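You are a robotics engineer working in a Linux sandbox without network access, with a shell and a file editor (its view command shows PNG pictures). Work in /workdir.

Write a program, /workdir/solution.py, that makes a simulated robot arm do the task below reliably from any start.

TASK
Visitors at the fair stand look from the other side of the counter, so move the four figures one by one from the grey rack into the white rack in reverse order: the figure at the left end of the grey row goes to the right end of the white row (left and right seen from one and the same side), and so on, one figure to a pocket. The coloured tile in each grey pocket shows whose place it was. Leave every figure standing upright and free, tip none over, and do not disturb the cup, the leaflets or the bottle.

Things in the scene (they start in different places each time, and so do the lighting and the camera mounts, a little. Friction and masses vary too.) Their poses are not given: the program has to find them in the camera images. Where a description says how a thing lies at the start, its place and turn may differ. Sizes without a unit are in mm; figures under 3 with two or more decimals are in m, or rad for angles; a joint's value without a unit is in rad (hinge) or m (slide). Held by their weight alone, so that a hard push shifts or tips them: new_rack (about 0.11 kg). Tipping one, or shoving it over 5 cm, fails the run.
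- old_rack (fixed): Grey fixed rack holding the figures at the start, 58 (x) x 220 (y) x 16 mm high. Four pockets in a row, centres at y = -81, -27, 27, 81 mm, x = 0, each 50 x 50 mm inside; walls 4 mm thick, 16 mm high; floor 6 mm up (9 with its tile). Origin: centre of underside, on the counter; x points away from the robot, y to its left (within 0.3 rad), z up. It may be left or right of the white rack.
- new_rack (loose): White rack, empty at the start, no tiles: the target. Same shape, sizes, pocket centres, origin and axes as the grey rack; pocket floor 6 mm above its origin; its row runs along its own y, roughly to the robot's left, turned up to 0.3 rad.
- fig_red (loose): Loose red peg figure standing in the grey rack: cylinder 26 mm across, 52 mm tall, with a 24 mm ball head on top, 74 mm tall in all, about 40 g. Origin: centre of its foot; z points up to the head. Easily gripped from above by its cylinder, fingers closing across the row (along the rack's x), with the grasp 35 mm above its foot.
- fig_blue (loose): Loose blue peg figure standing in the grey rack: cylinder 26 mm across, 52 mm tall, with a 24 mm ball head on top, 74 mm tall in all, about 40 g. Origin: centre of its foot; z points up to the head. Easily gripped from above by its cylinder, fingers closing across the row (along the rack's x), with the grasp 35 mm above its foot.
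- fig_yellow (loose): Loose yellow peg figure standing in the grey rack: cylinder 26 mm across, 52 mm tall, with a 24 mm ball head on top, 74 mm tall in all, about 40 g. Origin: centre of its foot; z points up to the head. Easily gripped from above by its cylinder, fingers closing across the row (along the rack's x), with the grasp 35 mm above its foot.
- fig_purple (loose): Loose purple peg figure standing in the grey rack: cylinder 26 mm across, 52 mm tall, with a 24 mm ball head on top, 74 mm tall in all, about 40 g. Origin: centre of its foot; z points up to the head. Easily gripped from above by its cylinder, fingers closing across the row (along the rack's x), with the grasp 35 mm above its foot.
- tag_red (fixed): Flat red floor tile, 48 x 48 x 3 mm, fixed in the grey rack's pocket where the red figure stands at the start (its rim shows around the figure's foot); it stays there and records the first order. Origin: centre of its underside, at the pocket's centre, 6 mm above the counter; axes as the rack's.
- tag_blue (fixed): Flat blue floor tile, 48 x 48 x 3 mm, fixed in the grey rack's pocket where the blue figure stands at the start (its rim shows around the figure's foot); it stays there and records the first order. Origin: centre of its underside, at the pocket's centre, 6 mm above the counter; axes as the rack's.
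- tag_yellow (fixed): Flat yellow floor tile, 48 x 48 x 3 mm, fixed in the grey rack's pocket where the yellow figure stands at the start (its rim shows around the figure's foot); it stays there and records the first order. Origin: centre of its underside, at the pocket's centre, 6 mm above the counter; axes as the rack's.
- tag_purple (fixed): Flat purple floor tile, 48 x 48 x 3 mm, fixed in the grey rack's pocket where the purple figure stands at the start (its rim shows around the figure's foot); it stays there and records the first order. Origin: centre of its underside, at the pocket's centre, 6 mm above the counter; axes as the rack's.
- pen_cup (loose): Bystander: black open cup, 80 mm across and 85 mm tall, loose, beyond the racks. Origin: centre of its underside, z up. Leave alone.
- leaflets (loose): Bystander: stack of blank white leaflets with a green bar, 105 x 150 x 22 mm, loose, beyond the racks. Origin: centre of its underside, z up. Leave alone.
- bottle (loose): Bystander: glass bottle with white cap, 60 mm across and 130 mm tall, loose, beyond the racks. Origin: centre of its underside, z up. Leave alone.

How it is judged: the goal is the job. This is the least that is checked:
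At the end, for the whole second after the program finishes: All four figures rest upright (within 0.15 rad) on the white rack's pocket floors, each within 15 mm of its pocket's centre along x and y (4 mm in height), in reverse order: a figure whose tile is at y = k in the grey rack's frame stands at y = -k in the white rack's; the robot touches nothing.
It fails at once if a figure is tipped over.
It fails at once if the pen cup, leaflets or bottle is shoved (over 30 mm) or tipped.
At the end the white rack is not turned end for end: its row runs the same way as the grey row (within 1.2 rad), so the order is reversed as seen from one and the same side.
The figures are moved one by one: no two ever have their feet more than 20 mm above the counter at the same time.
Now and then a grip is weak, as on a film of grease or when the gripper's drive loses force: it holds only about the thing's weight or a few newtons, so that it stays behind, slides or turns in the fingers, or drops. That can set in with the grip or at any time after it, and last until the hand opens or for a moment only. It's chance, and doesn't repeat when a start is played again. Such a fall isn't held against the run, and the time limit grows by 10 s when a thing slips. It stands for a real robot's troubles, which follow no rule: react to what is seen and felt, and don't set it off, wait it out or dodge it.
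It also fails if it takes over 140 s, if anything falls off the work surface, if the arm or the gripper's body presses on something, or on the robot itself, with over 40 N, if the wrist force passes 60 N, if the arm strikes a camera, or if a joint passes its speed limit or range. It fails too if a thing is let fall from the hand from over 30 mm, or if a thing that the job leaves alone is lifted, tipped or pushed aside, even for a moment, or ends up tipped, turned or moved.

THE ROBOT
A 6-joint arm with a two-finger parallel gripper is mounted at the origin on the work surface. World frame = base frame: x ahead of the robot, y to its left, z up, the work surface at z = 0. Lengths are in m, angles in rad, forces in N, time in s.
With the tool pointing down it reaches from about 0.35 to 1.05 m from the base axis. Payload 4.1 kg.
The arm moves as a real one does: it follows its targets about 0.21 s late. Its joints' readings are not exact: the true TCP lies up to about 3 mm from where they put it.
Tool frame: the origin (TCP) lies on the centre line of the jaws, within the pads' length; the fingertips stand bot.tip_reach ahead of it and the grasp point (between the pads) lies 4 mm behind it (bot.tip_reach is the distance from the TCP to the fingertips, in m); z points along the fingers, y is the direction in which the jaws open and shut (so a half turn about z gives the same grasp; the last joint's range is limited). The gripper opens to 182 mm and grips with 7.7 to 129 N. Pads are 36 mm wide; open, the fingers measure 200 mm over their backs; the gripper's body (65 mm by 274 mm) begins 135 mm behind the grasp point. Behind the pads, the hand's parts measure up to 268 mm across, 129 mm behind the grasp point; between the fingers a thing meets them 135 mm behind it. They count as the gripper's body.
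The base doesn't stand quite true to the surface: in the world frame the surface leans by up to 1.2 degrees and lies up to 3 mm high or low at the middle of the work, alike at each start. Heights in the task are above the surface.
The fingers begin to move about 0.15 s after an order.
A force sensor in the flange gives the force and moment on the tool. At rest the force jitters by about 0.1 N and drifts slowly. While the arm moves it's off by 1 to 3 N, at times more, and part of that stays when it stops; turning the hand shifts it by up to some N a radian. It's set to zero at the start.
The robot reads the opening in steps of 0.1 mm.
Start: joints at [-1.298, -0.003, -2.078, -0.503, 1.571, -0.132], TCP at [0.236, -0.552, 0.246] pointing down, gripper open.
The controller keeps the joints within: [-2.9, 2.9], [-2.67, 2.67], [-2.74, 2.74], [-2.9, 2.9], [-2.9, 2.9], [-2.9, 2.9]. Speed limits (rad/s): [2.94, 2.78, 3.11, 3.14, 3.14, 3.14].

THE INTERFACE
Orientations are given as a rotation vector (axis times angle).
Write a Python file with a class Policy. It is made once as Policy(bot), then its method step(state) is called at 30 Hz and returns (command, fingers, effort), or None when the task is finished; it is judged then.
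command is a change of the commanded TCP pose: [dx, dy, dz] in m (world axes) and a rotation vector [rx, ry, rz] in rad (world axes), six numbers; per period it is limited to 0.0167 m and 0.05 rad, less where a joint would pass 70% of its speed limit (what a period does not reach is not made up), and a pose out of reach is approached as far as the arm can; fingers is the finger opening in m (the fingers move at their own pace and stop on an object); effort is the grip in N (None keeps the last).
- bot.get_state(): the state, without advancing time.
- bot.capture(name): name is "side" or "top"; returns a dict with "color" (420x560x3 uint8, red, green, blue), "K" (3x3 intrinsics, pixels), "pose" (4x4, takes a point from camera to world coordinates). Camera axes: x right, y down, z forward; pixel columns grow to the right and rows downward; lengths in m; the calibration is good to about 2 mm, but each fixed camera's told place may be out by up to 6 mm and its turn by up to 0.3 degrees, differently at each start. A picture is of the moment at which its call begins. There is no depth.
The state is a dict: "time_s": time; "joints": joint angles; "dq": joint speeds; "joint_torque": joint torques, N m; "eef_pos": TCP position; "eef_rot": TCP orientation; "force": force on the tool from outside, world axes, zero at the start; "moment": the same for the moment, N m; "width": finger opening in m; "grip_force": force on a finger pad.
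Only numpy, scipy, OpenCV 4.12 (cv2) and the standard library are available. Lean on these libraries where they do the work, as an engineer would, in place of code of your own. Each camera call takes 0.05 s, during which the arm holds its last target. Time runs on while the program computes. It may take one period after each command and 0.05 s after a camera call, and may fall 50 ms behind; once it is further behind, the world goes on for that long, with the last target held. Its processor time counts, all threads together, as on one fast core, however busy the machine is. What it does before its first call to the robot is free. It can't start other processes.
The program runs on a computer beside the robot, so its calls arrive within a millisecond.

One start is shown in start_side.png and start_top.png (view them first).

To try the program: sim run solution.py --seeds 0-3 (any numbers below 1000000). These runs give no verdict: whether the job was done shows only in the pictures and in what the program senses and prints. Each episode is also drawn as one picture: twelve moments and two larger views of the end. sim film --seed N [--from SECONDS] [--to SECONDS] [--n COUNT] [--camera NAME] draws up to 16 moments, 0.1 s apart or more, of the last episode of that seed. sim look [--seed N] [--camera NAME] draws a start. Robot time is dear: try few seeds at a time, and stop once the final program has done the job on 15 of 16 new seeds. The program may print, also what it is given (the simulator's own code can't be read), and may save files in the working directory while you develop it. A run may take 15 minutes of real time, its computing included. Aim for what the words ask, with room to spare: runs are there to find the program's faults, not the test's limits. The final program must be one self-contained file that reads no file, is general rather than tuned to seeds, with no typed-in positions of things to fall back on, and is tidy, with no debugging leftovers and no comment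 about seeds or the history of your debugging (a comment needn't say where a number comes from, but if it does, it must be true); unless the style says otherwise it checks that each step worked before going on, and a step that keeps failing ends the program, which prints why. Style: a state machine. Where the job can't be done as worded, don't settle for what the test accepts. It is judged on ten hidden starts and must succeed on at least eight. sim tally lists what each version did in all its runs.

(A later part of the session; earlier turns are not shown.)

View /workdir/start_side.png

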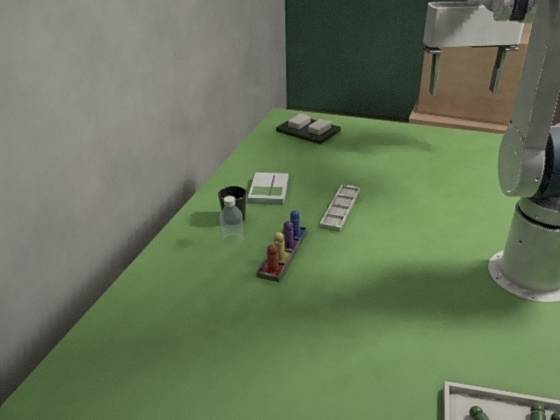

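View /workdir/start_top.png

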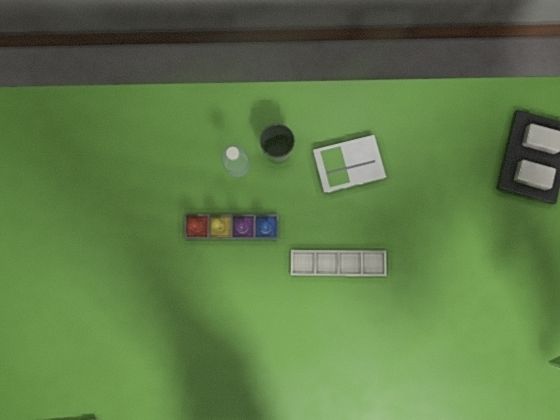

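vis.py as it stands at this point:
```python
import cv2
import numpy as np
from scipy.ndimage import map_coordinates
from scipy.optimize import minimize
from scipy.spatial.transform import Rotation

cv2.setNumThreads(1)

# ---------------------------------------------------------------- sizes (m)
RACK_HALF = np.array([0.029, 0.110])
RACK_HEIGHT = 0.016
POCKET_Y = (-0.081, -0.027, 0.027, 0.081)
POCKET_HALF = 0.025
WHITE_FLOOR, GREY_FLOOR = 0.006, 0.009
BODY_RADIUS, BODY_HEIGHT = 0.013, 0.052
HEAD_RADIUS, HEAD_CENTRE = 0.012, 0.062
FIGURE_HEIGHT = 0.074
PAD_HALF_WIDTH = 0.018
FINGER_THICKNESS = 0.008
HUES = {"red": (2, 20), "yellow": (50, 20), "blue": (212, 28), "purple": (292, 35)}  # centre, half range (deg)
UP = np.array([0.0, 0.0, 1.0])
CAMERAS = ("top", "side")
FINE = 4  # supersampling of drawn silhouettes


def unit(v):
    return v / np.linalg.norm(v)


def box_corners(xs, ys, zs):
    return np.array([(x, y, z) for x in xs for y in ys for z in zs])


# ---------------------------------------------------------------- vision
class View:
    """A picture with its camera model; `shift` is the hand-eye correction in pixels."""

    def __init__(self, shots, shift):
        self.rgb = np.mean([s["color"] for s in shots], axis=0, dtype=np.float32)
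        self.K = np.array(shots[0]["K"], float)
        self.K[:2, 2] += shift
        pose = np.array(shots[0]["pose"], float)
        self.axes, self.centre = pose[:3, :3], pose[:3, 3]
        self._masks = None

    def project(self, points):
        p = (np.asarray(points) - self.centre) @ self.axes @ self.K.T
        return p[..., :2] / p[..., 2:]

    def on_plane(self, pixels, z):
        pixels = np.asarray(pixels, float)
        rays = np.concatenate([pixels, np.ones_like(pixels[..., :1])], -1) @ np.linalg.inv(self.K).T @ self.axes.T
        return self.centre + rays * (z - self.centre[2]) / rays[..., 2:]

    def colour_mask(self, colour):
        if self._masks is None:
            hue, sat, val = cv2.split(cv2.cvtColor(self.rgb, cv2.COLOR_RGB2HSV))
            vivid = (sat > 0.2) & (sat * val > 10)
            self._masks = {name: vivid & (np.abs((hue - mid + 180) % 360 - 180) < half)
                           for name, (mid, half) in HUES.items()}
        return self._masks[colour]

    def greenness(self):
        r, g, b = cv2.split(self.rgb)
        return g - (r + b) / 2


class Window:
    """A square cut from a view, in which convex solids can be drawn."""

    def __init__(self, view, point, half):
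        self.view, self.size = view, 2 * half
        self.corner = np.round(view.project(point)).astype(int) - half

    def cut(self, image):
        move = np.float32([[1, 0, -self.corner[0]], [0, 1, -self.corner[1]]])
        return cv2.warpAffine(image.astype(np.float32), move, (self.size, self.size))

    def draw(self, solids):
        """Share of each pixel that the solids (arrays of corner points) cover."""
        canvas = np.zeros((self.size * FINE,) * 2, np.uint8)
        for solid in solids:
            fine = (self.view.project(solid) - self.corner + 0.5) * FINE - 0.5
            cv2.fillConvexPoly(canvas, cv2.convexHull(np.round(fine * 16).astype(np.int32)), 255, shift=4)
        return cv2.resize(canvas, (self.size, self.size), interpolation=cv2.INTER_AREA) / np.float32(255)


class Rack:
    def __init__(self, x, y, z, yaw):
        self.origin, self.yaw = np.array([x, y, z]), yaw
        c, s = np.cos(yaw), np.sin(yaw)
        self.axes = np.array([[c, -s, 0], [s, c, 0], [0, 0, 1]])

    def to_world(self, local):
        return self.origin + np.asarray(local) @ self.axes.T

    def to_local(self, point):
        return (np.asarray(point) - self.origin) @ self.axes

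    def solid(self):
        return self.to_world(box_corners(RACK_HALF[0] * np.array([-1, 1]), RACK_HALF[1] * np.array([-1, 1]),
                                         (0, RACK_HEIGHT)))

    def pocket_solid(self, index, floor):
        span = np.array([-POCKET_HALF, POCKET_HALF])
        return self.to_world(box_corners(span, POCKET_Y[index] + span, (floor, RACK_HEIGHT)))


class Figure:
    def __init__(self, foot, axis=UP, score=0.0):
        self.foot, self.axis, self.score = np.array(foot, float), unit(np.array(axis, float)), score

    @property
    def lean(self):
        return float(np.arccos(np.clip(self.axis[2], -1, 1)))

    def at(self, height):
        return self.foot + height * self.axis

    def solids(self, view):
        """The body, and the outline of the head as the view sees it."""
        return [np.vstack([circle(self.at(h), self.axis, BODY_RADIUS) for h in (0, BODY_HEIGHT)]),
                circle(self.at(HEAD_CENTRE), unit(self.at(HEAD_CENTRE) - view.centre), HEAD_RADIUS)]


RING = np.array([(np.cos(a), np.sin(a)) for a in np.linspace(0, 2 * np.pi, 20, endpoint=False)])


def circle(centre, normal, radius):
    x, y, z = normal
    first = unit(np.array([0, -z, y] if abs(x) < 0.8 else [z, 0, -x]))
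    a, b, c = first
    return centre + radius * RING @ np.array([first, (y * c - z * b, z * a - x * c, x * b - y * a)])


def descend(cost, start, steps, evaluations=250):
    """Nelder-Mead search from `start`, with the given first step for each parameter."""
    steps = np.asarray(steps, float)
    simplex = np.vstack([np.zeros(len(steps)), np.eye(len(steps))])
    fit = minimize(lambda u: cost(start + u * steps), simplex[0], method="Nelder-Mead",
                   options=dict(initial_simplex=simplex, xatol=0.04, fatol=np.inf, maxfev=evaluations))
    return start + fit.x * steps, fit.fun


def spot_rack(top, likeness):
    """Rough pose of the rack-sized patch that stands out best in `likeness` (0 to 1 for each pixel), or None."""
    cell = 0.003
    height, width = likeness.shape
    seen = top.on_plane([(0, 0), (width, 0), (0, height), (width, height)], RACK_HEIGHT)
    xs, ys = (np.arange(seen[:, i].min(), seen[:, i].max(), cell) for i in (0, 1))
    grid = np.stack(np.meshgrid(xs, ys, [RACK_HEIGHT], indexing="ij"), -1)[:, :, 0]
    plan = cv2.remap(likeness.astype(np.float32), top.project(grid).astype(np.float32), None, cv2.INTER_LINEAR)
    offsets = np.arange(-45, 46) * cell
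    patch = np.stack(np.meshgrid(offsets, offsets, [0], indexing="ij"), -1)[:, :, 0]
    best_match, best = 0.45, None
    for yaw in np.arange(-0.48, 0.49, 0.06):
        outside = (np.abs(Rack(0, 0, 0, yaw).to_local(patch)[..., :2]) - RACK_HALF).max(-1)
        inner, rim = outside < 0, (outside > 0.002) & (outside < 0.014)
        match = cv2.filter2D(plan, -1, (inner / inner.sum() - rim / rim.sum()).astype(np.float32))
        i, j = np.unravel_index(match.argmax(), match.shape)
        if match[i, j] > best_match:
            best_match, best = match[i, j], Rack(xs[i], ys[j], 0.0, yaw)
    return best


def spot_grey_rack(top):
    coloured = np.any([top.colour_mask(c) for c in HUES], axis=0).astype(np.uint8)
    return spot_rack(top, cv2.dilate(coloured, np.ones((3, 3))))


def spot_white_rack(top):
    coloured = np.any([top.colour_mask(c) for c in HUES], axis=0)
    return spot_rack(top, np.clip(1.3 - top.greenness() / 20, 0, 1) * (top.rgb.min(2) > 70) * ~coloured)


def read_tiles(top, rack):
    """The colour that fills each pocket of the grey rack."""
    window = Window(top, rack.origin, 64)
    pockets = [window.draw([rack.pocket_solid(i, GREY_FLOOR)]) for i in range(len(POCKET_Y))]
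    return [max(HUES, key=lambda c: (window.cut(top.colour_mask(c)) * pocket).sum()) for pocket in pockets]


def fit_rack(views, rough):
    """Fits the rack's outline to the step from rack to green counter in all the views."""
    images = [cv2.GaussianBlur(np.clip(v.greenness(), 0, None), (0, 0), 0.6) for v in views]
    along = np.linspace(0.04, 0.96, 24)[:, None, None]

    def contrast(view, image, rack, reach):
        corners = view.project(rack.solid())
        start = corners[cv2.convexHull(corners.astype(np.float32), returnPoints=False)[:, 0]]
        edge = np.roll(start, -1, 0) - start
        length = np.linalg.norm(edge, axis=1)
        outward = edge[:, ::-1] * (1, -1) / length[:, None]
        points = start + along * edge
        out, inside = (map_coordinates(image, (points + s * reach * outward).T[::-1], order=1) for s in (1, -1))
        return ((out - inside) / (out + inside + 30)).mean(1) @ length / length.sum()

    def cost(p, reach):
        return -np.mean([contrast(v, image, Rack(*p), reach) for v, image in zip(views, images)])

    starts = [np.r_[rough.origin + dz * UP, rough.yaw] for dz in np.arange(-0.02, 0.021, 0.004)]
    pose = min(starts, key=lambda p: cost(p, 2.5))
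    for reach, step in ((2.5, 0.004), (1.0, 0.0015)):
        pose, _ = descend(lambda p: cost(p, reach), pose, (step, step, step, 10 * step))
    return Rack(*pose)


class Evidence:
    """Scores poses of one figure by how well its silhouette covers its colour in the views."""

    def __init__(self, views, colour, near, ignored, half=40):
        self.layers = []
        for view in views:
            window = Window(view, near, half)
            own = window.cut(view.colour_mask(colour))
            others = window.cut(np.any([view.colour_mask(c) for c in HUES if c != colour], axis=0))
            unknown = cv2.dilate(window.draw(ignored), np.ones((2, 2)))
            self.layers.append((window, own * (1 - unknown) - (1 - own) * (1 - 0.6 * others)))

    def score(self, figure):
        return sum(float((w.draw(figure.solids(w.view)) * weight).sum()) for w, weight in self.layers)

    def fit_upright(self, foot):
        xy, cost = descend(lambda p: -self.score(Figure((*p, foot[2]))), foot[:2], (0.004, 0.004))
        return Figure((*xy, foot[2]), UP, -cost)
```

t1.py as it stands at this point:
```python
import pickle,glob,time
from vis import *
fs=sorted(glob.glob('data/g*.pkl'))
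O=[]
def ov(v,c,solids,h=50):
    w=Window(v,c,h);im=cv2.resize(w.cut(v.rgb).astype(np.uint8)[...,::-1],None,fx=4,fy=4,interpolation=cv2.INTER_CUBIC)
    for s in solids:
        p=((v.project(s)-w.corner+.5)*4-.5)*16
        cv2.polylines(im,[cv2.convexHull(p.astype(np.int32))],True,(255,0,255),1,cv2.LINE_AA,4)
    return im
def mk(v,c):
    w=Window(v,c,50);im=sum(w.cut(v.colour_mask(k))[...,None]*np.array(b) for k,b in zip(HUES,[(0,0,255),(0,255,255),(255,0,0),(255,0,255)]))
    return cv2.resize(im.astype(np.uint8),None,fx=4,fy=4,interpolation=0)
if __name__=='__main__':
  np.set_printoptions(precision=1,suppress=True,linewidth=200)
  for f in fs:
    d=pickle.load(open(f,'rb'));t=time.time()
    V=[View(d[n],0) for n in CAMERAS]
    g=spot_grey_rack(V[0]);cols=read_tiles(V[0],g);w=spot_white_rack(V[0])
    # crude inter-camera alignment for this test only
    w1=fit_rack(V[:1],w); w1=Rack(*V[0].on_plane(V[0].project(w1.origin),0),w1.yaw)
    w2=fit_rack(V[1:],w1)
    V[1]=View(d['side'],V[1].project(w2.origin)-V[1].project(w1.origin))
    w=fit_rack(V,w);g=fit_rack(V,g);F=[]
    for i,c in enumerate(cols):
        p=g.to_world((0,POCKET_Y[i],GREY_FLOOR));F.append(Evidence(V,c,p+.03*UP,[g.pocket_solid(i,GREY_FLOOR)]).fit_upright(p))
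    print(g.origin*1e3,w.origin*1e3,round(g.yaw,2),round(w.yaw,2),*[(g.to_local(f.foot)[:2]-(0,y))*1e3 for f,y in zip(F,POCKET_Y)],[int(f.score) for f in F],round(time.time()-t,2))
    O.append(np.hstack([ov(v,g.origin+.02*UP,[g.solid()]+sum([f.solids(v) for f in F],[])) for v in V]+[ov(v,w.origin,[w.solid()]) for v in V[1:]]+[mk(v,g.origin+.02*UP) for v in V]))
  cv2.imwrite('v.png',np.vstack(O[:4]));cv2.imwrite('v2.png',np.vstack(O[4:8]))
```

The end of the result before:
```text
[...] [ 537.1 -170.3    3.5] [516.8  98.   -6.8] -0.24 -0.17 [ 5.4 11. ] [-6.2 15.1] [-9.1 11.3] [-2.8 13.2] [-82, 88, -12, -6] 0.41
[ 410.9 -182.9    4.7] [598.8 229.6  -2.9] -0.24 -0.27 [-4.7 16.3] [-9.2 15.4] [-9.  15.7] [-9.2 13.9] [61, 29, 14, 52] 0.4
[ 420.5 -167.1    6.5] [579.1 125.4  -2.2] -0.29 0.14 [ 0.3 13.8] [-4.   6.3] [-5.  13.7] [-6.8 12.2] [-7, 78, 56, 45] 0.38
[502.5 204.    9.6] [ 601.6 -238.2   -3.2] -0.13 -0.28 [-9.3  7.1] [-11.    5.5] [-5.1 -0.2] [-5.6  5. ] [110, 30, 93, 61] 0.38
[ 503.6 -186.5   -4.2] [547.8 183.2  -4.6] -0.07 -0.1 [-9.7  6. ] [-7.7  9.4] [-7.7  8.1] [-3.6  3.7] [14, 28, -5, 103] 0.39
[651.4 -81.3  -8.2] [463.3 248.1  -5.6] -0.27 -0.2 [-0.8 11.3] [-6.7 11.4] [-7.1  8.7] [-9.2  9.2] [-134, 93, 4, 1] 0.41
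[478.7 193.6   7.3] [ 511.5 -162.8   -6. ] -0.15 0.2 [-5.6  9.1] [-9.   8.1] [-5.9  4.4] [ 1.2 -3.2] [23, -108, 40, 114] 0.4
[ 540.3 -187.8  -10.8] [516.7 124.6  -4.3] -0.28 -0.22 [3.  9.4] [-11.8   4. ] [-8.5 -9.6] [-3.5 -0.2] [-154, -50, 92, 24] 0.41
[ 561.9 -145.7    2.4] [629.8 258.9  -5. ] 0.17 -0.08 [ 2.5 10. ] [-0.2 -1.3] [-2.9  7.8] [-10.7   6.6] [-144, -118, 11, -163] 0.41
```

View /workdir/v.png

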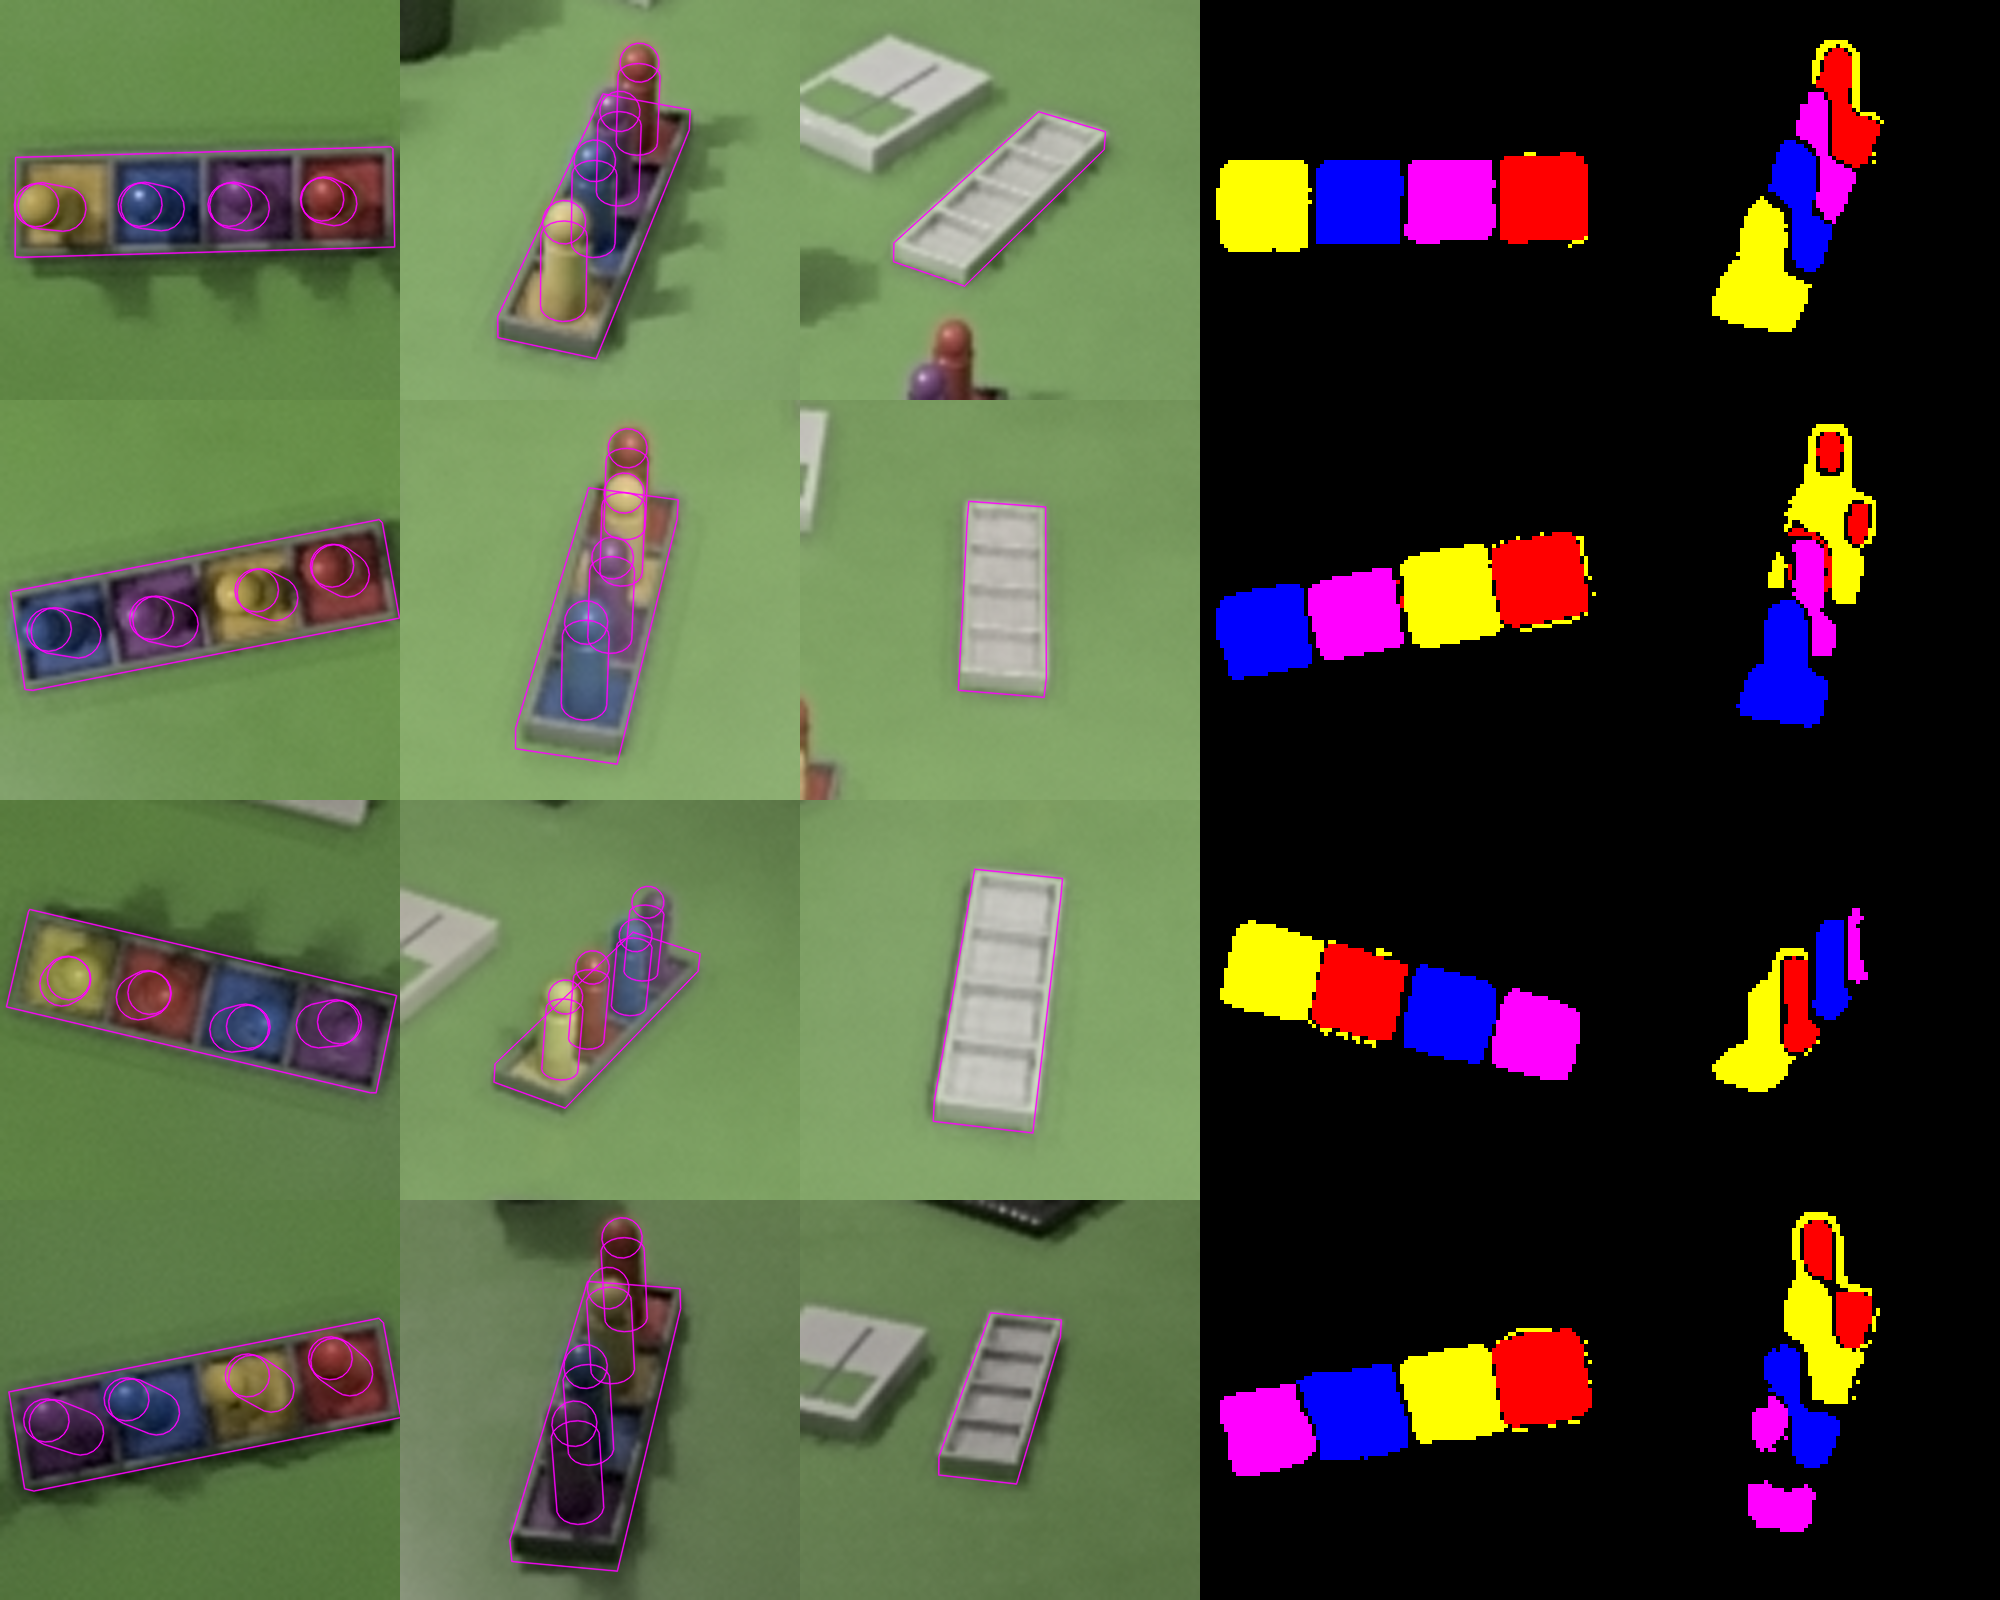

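```bash
cd /workdir; python3 - <<'E'
s=open('vis.py').read()
s=s.replace('''        self._masks = None

''','''        self._masks = self._gradient = None

''')
s=s.replace('''            vivid = (sat > 0.2) & (sat * val > 10)
            self._masks = {name: vivid & (np.abs((hue - mid + 180) % 360 - 180) < half)
                           for name, (mid, half) in HUES.items()}
''','''            self._masks = {}
            for name, (mid, half, least) in HUES.items():
                mask = (sat > least) & (sat * val > 6) & (np.abs((hue - mid + 180) % 360 - 180) < half)
                self._masks[name] = cv2.morphologyEx(mask.astype(np.uint8), cv2.MORPH_OPEN, np.ones((3, 3))) > 0
''')
s=s.replace('''HUES = {"red": (2, 20), "yellow": (50, 20), "blue": (212, 28), "purple": (292, 35)}  # centre, half range (deg)''',
'''# Hue (deg), its tolerance, and the least saturation.
HUES = {"red": (4, 24, 0.25), "yellow": (52, 20, 0.25), "blue": (205, 40, 0.2), "purple": (292, 42, 0.1)}''')
s=s.replace('''        return g - (r + b) / 2
''','''        return g - (r + b) / 2

    def edge_support(self, segments):
        """How clearly the picture shows edges along the given short 3-D segments (0 to 1)."""
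        if self._gradient is None:
            # The cameras blur colour more than brightness, so its gradient is weighted up.
            channels = cv2.cvtColor(self.rgb, cv2.COLOR_RGB2YCrCb) * np.float32([1, 2.5, 2.5])
            self._gradient = [cv2.Scharr(channels, -1, dx, 1 - dx, scale=1 / 32) for dx in (1, 0)]
        ends = self.project(segments)
        along = ends[:, 1] - ends[:, 0]
        length = np.linalg.norm(along, axis=1) + 1e-9
        middle = ends.mean(1)[None].astype(np.float32)
        du, dv = (cv2.remap(g, middle, None, cv2.INTER_CUBIC)[0] for g in self._gradient)
        across = np.linalg.norm(du * along[:, 1:] - dv * along[:, :1], axis=1) / length
        return float(across / (across + 15) @ length / length.sum())
''')
s=s.replace('''class Rack:
''','''def chain(points):
    """The segments that join successive points."""
    return np.stack([points[:-1], points[1:]], 1)


def rectangle_edges(half_x, half_y, y, z):
    corners = np.array([(sx * half_x, y + sy * half_y, z) for sx, sy in ((1, 1), (-1, 1), (-1, -1), (1, -1), (1, 1))])
    return [chain(np.linspace(a, b, round(np.linalg.norm(b - a) / 0.006))) for a, b in chain(corners)]


class Rack:
    RIM = np.vstack(rectangle_edges(*RACK_HALF, 0, RACK_HEIGHT)
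                    + [e for y in POCKET_Y for e in rectangle_edges(POCKET_HALF, POCKET_HALF, y, RACK_HEIGHT)])
    BASE = rectangle_edges(*RACK_HALF, 0, 0)

''')
s=s.replace('''    def pocket_solid(''','''    def edges(self, view):
        """The rim, and the base of the outer walls that face the camera."""
        x, y, _ = self.to_local(view.centre)
        facing = (y > RACK_HALF[1], x < -RACK_HALF[0], y < -RACK_HALF[1], x > RACK_HALF[0])
        return self.to_world(np.vstack([self.RIM] + [e for e, seen in zip(self.BASE, facing) if seen]))

    def pocket_solid(''')
s=s.replace('''

RING = np.array([(np.cos(a), np.sin(a)) for a in np.linspace(0, 2 * np.pi, 20, endpoint=False)])
''','''
    def edges(self, view):
        """The outline of the head, the sides of the body and the outer half of the foot's rim."""
        sight = unit(self.at(HEAD_CENTRE) - view.centre)
        side = BODY_RADIUS * unit(np.cross(self.axis, sight) + 1e-9)
        spine = np.linspace(self.foot, self.at(BODY_HEIGHT), 10)
        rim = chain(circle(self.foot, self.axis, BODY_RADIUS))
        rim = rim[(rim.mean(1) - self.foot) @ sight * (self.axis @ sight) >= 0]
        head = chain(circle(self.at(HEAD_CENTRE), sight, HEAD_RADIUS))
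        return np.vstack([head, head, chain(spine + side), chain(spine - side), rim])


RING = np.array([(np.cos(a), np.sin(a)) for a in np.linspace(0, 2 * np.pi, 21)])
''')
s=s[:s.index('def fit_rack')]+'''def fit_rack(views, rough):
    """Fits the rack's edges: across the counter in the top view, then in height along its line of sight."""
    def cost(pose, used):
        rack = Rack(*pose)
        return -np.mean([v.edge_support(rack.edges(v)) for v in used])

    top = views[0]
    starts = [np.r_[rough.origin + (dx, dy, 0), rough.yaw + turn]
              for dx in np.linspace(-0.004, 0.004, 5) for dy in np.linspace(-0.006, 0.006, 7)
              for turn in np.linspace(-0.04, 0.04, 5)]
    pose = min(starts, key=lambda p: cost(p, [top]))
    pixel = top.project(pose[:3])
    starts = [np.r_[top.on_plane(pixel, z), pose[3]] for z in np.arange(-0.016, 0.0161, 0.001)]
    pose = min(starts, key=lambda p: cost(p, views))
    pose, value = descend(lambda p: cost(p, views), pose, (0.0015, 0.0015, 0.0015, 0.015))
    rack = Rack(*pose); rack.score=-value
    return rack


def fit_standing(views, foot, reach=0.008):
    """Fits the edges of an upright figure within `reach` of where its foot is expected."""
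    def cost(xy):
        figure = Figure((*xy, foot[2]))
        return -np.mean([v.edge_support(figure.edges(v)) for v in views])

    span = np.arange(-reach, reach + 1e-6, 0.002)
    start = min((foot[:2] + (dx, dy) for dx in span for dy in span), key=cost)
    xy, value = descend(cost, start, (0.001, 0.001), 40)
    return Figure((*xy, foot[2]), UP, -value)
'''
open('vis.py','w').write(s)
s=open('t1.py').read()
s=s.replace("Evidence(V,c,p+.03*UP,[g.pocket_solid(i,GREY_FLOOR)]).fit_upright(p)","fit_standing(V,p)").replace("int(f.score)","int(100*f.score)").replace("[int(100*f.score) for f in F]","[int(100*f.score) for f in F+[g,w]]")
s=s.replace("""    w2=fit_rack(V[1:],w1)
    V[1]=View(d['side'],V[1].project(w2.origin)-V[1].project(w1.origin))
""","""    def c(sh):
        V[1].K[:2,2]=d['side'][0]['K'][:2,2]+sh;return -V[1].edge_support(w1.edges(V[1]))
    c(min((np.array((a,b)) for a in np.arange(-9,9,.5) for b in np.arange(-9,9,.5)),key=c))
""")
open('t1.py','w').write(s)
E
python3 t1.py
```

View /workdir/v.png

```text
[521.7 187.5   5.4] [ 571.9 -163.2    0.1] 0.05 -0.21 [0.7 5.6] [4.6 2.7] [-2.1 -4.7] [-4.   2.4] [52, 45, 42, 52, 53, 61] 0.63
[555.4 220.8   5.1] [ 501.2 -130.9   -0.2] 0.18 0.25 [1.5 2. ] [-4.5 -2.3] [-4.3 -2.2] [3.  2.8] [51, 52, 43, 43, 51, 57] 0.63
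[ 545.  -189.1    6.9] [502.9 156.8  -0.2] -0.21 0.2 [-6.3  0.5] [-3.7 -0.6] [-7.4  4.1] [-3.9 -7. ] [38, 42, 45, 46, 46, 59] 0.64
[631.  279.5   8.1] [ 626.9 -250.8   -0.9] 0.22 0.13 [ 4.5 -3.8] [-1.7  3. ] [2.8 4.6] [ 1.8 -4.3] [46, 46, 42, 41, 48, 64] 0.63
[473.6 212.8   4.5] [ 460.5 -204.1   -0.9] -0.19 -0.24 [ 4.3 -1.2] [2.1 2. ] [ 3.1 -4.8] [ 1.3 -0.7] [51, 47, 50, 48, 53, 67] 0.65
[435.7 312.    8.9] [644.7 -60.6  -0.6] -0.14 -0.3 [-5.9  4.8] [-3.4  3.7] [ 1. -4.] [-3.   3.9] [52, 49, 55, 46, 51, 55] 0.65
[ 509.5 -233.1   -1.1] [479.   61.5   0.6] -0.27 -0.09 [-3.  -3.2] [ 1.6 -4.8] [ 1.9 -5.5] [ 4.6 -8. ] [46, 48, 41, 47, 48, 61] 0.63
[ 498.1 -151.7   -4.2] [445.  211.1   0.4] -0.08 0.06 [-5.6  0. ] [-3.2  4. ] [ 0.4 -0.2] [ 0.1 -1.4] [47, 44, 49, 41, 49, 58] 0.63
[510.4 215.1   5.9] [ 404.2 -267.1   -0.3] -0.09 0.21 [-3.2  6.6] [5.5 1.2] [-4.8  3.1] [ 2.7 -0.8] [48, 43, 46, 46, 52, 64] 0.65
[526.5 285.3   5.5] [ 429.  -273.6    1. ] -0.25 0.05 [-2.1  5.2] [-2.9  1.2] [-4.4  1.9] [-2.5  1.3] [54, 51, 47, 50, 54, 63] 0.64
[484.3 191.    6.3] [ 497.  -153.1    0.4] -0.26 0.03 [ 3.3 -1.1] [-3.7 -0.5] [-0.5  4.1] [-0.7  2.9] [43, 41, 45, 43, 48, 62] 0.64
[494.2  94.6   6.7] [ 510.6 -165.8    0.3] 0.26 -0.05 [-0.4  7.3] [1.  3.9] [0.9 4.1] [1.2 5.3] [45, 46, 39, 52, 51, 56] 0.66
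[589.  246.9   7.6] [ 424.3 -268.4    0.7] 0.02 0.29 [2.3 2.9] [0.6 2.2] [-5.9  3. ] [ 2.5 -1.5] [49, 43, 44, 43, 50, 63] 0.65
[ 573.  -277.9   -4.2] [490.4 238.2  -0.1] -0.25 -0.23 [4.9 8.7] [2.2 3.7] [ 6.1 -3.1] [ 5.1 -2.8] [48, 49, 49, 42, 49, 60] 0.62
[420.1 151.9   5.1] [ 523.6 -116.4   -0.5] 0.09 0.2 [-2.3  2.3] [7.5 8.3] [8.5 2.5] [3.3 2.8] [41, 45, 46, 53, 50, 62] 0.62
[ 538.1 -170.8    4.2] [517.3  96.8   0.1] -0.24 -0.17 [ 8.  -2.7] [ 4.5 -3. ] [ 7.5 -2.3] [ 3.1 10.9] [47, 49, 49, 50, 53, 62] 0.65
[ 411.1 -181.2   -0.4] [598.9 230.2   0.1] -0.25 -0.27 [ 4.7 -0.6] [ 7.1 -1.3] [4.5 6. ] [-2.9 10.3] [46, 41, 42, 47, 50, 58] 0.66
[ 419.8 -166.2    3.5] [578.  126.4   0.6] -0.29 0.14 [6.  3.7] [ 1.9 -3.9] [1.2 4.6] [4.2 2.9] [47, 50, 47, 44, 51, 60] 0.64
[501.1 205.1   6.2] [ 600.5 -235.8   -0.6] -0.13 -0.28 [-7.   2.4] [-6.9  5. ] [ 0.2 -3.1] [-4.8  4.2] [52, 48, 47, 51, 52, 56] 0.64
[ 502.1 -187.3   -1.5] [546.1 182.2   0.1] -0.07 -0.1 [-12.9  -2.5] [-5.1 -6. ] [ 0.2 -5.6] [-1.8 -7.9] [49, 45, 36, 43, 46, 61] 0.65
[649.6 -80.7  -1.4] [462.  245.9   0.6] -0.26 -0.2 [ 1.4 -4. ] [-3.6  7.4] [-2.9  9.6] [0.4 4.4] [45, 45, 43, 45, 49, 61] 0.64
[479.2 192.    4.8] [ 512.3 -161.6    0.4] -0.17 0.2 [ 0.2 -1.8] [ 4.  -3.2] [0.  4.7] [ 3.4 -3.6] [42, 42, 46, 50, 52, 64] 0.63
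[ 538.2 -187.1   -3.8] [515.4 123.3   0.4] -0.28 -0.22 [ 3.2 -5.8] [-4.5 -1. ] [-1.  -6.6] [-0.6 -4.3] [44, 42, 49, 48, 46, 58] 0.64
[ 562.1 -146.5   -5.3] [627.9 256.   -0.4] 0.17 -0.08 [ 1.7 -3.2] [ 0.7 -6.5] [-3.5 -4.2] [ 4.8 -8.2] [47, 45, 50, 38, 48, 62] 0.63
```

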